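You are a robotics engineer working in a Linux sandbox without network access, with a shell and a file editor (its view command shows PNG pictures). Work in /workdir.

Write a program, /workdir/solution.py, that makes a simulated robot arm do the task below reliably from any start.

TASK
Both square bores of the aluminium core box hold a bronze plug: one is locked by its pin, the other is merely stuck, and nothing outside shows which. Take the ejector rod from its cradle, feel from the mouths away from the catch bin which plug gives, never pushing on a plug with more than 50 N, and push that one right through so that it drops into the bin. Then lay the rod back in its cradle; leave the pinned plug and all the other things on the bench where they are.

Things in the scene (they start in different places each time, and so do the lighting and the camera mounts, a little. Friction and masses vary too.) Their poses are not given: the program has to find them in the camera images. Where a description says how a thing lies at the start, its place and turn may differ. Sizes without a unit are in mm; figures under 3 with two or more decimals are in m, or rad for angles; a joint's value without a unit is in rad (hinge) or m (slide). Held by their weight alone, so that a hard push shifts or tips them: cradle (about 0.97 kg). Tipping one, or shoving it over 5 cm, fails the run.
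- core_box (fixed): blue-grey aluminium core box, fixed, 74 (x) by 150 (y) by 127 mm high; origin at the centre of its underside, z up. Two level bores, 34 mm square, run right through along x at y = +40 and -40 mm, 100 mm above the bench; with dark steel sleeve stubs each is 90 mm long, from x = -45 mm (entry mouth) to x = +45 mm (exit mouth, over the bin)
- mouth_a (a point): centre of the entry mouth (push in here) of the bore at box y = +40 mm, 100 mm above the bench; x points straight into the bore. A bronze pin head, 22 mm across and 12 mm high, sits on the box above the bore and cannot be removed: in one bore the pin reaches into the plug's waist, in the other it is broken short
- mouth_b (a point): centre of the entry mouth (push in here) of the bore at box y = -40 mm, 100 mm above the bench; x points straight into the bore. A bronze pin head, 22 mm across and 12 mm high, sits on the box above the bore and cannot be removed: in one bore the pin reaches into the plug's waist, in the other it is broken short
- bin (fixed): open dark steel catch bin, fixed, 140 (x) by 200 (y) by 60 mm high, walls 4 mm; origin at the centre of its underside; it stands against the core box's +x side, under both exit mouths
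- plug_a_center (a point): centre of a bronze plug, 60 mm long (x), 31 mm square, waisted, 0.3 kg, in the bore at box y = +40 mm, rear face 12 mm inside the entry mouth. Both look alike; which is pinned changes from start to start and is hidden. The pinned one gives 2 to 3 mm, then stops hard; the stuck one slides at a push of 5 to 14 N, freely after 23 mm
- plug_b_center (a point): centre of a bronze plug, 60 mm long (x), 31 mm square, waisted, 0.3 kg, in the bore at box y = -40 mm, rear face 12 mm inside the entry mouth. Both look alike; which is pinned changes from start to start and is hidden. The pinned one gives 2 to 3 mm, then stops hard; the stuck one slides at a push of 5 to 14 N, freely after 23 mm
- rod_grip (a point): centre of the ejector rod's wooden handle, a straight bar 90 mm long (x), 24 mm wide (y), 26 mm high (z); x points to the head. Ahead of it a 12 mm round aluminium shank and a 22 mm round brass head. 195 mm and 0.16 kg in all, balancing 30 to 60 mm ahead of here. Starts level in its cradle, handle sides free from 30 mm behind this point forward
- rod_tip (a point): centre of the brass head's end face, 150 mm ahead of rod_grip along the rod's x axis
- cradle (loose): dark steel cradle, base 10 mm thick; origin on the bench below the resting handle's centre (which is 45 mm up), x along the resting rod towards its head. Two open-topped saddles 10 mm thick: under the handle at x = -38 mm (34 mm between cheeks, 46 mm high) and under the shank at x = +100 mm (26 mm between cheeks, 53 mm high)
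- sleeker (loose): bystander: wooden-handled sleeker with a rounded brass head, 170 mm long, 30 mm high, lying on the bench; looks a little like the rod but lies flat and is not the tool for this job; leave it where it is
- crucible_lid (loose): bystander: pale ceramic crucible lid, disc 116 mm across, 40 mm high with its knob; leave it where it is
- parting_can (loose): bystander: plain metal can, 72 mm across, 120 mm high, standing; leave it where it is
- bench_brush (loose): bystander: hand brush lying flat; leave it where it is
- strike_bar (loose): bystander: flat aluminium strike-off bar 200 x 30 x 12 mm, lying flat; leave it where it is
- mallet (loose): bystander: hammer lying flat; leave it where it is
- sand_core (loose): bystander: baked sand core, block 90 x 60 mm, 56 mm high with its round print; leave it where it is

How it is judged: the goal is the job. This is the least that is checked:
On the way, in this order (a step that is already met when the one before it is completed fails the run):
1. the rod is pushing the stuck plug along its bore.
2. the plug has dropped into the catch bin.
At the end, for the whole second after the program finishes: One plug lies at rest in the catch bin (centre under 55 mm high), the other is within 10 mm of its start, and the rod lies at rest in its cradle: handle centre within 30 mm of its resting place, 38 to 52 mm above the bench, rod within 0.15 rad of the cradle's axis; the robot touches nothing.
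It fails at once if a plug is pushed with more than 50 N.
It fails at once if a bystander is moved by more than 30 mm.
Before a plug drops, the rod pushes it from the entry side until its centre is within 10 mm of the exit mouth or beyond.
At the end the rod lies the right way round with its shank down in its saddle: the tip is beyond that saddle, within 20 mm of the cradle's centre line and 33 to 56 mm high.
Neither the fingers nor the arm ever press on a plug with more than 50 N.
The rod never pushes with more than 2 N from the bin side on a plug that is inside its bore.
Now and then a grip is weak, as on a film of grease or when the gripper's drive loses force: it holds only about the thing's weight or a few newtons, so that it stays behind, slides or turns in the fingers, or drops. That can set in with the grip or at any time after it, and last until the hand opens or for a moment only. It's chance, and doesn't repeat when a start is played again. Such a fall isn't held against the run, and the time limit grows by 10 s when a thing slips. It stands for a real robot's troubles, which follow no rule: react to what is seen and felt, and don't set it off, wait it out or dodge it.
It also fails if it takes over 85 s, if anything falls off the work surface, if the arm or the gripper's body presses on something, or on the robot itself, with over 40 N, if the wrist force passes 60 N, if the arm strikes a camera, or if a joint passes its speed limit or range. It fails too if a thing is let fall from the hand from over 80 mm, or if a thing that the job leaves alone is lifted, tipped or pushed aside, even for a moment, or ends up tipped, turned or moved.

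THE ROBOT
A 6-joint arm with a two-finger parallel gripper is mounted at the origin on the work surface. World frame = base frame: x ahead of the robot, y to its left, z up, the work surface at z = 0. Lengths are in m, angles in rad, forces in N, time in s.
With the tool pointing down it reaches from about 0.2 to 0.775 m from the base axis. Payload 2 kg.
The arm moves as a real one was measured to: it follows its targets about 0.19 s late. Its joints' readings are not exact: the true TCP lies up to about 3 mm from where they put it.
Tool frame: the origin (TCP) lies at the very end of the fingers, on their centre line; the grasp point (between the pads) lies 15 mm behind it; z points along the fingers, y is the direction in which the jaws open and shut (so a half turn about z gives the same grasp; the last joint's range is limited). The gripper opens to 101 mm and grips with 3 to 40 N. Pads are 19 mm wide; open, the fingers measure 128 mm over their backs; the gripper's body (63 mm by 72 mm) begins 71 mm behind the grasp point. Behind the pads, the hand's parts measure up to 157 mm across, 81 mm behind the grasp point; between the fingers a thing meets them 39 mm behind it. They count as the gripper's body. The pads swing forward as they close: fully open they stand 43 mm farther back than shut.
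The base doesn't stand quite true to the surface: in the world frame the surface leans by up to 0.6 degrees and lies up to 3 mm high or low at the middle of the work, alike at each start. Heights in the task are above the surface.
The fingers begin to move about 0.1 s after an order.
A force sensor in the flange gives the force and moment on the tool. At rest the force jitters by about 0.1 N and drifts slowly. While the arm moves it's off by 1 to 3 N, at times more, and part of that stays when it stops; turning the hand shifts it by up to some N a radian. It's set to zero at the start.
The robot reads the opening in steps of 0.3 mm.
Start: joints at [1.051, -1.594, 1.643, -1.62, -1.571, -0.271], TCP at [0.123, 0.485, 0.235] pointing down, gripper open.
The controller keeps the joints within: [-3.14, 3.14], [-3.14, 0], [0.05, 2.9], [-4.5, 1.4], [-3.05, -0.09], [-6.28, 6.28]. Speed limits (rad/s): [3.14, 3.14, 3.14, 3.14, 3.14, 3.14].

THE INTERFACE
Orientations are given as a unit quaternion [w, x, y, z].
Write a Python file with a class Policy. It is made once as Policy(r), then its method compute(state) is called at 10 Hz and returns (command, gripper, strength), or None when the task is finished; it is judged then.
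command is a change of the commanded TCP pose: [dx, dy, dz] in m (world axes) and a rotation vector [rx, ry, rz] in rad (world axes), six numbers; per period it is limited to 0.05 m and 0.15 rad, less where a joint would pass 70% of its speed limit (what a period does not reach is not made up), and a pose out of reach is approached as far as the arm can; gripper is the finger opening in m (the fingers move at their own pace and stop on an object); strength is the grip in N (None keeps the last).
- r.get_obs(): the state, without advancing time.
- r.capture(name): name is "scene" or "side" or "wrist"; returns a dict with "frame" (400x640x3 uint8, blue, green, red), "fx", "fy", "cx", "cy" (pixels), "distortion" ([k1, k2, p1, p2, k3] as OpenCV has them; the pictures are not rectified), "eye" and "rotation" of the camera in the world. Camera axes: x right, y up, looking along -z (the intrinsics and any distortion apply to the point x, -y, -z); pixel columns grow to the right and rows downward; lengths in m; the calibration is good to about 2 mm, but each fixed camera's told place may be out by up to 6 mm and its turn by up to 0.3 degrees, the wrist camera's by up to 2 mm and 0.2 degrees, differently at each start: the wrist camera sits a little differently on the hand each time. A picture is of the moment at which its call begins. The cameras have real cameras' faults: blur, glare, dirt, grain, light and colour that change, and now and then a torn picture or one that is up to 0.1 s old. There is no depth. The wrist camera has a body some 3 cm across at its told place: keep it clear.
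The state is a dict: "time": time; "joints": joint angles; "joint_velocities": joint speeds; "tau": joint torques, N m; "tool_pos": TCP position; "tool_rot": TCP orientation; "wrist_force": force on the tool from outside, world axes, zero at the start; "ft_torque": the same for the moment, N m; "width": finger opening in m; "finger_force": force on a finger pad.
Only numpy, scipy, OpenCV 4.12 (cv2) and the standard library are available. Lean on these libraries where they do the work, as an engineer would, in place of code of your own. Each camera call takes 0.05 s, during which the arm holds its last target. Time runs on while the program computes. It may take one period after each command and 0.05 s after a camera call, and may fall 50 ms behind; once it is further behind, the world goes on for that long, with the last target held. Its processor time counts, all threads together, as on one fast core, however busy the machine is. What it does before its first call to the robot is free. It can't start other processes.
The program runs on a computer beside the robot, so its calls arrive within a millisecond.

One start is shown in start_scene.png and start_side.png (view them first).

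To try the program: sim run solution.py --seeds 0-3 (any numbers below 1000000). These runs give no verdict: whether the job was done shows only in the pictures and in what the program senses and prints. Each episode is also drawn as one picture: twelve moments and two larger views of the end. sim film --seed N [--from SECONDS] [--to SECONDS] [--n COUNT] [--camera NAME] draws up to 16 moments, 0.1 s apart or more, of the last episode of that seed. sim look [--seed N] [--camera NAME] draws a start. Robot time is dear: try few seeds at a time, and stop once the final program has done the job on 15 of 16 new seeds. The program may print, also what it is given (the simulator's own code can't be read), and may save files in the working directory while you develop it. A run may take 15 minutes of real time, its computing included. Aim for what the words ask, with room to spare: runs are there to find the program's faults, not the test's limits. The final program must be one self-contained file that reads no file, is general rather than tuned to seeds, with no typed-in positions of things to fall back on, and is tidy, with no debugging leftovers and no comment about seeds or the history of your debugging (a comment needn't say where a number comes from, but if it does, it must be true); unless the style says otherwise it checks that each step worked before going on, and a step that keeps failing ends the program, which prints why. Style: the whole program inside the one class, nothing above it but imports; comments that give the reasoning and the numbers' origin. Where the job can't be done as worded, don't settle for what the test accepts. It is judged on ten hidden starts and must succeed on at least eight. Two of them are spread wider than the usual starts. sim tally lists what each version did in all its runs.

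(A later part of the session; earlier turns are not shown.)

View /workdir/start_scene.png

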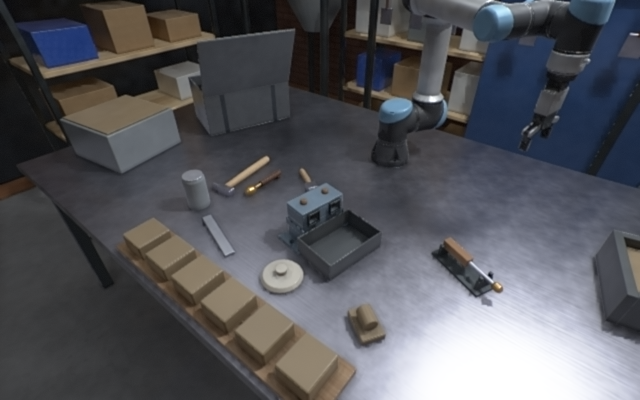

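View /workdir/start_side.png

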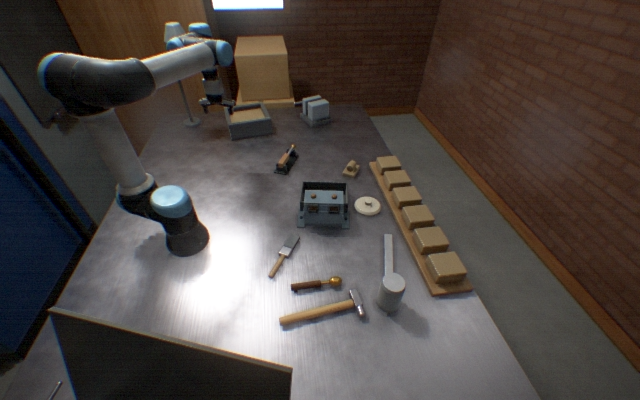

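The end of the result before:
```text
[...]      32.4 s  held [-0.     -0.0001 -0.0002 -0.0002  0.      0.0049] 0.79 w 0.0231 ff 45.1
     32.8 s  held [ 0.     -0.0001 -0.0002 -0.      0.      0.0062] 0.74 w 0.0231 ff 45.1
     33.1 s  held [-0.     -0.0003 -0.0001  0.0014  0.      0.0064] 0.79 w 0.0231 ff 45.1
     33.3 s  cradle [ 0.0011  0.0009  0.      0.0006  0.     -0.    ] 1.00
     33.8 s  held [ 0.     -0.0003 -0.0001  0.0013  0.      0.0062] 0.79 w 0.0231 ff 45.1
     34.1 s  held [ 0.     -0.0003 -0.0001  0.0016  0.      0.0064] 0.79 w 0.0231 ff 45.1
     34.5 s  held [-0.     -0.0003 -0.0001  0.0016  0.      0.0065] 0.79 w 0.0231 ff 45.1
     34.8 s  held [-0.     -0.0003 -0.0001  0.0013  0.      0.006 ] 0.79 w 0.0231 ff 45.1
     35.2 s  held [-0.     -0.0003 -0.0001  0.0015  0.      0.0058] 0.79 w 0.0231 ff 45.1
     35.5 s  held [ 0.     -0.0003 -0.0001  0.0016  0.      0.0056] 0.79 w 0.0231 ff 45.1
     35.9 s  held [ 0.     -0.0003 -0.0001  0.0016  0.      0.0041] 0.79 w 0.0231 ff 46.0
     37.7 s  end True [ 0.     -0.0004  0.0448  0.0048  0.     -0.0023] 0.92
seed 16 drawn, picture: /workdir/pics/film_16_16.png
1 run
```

View /workdir/pics/film_16_16.png

```bash
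cd /workdir; ls -la d | tail -3; rm d/run_*; sim film --seed 16 --from 7 --to 33 --n 16 --camera wrist
```

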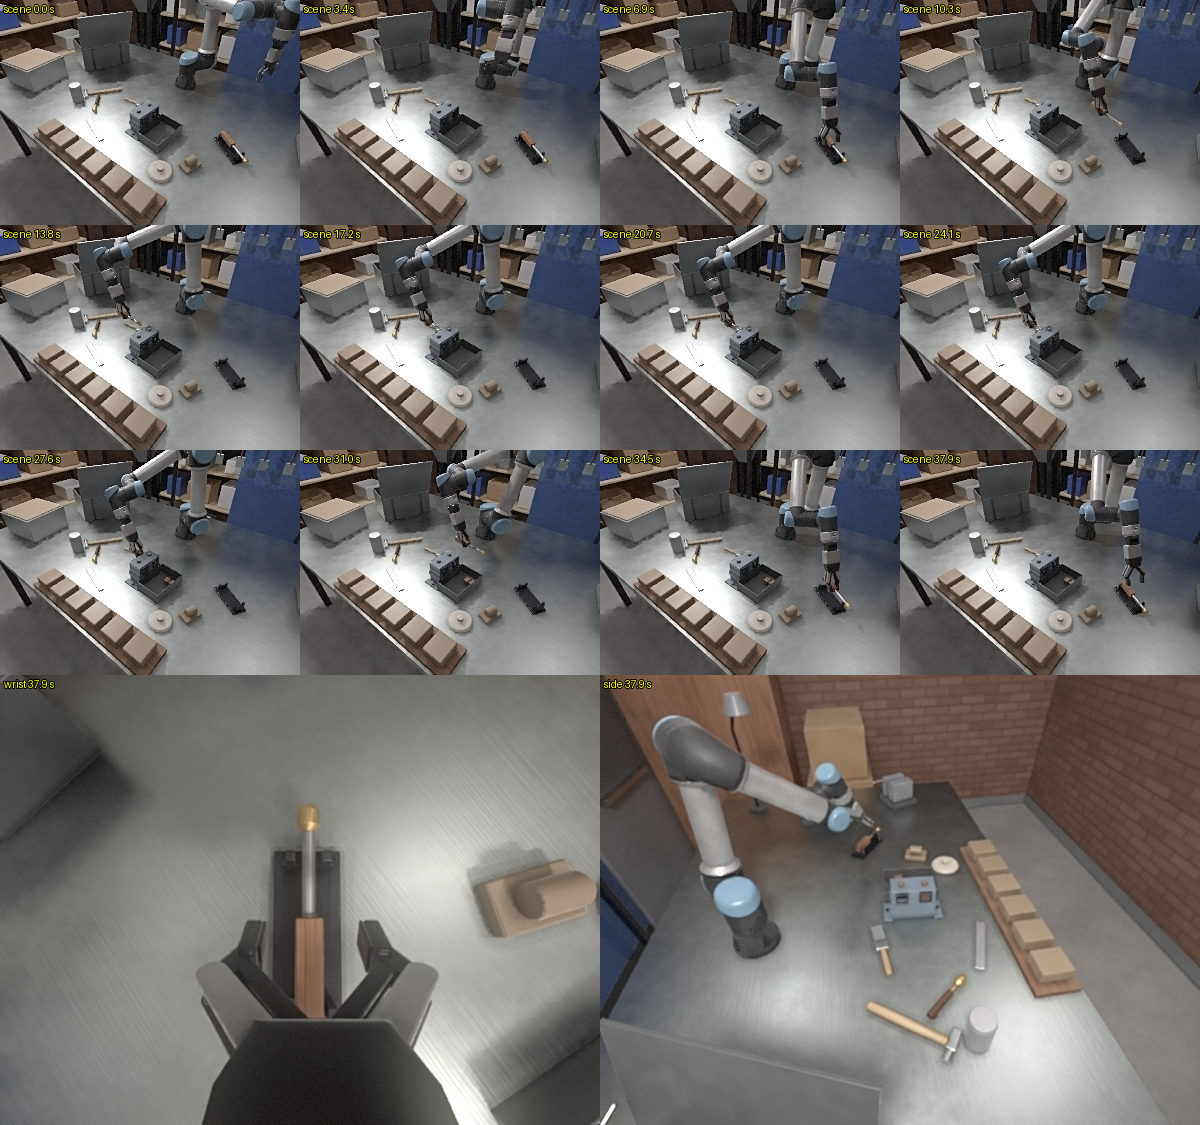

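```text
-rw-r--r-- 1 agent agent 11532578 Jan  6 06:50 p3_179921820071.pkl
-rw-r--r-- 1 agent agent 11532578 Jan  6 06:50 p3_179921820234.pkl
-rw-r--r-- 1 agent agent 67108864 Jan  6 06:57 run_1799218499_14480.pkl
picture: /workdir/pics/part_0_16.png
```

View /workdir/pics/part_0_16.png

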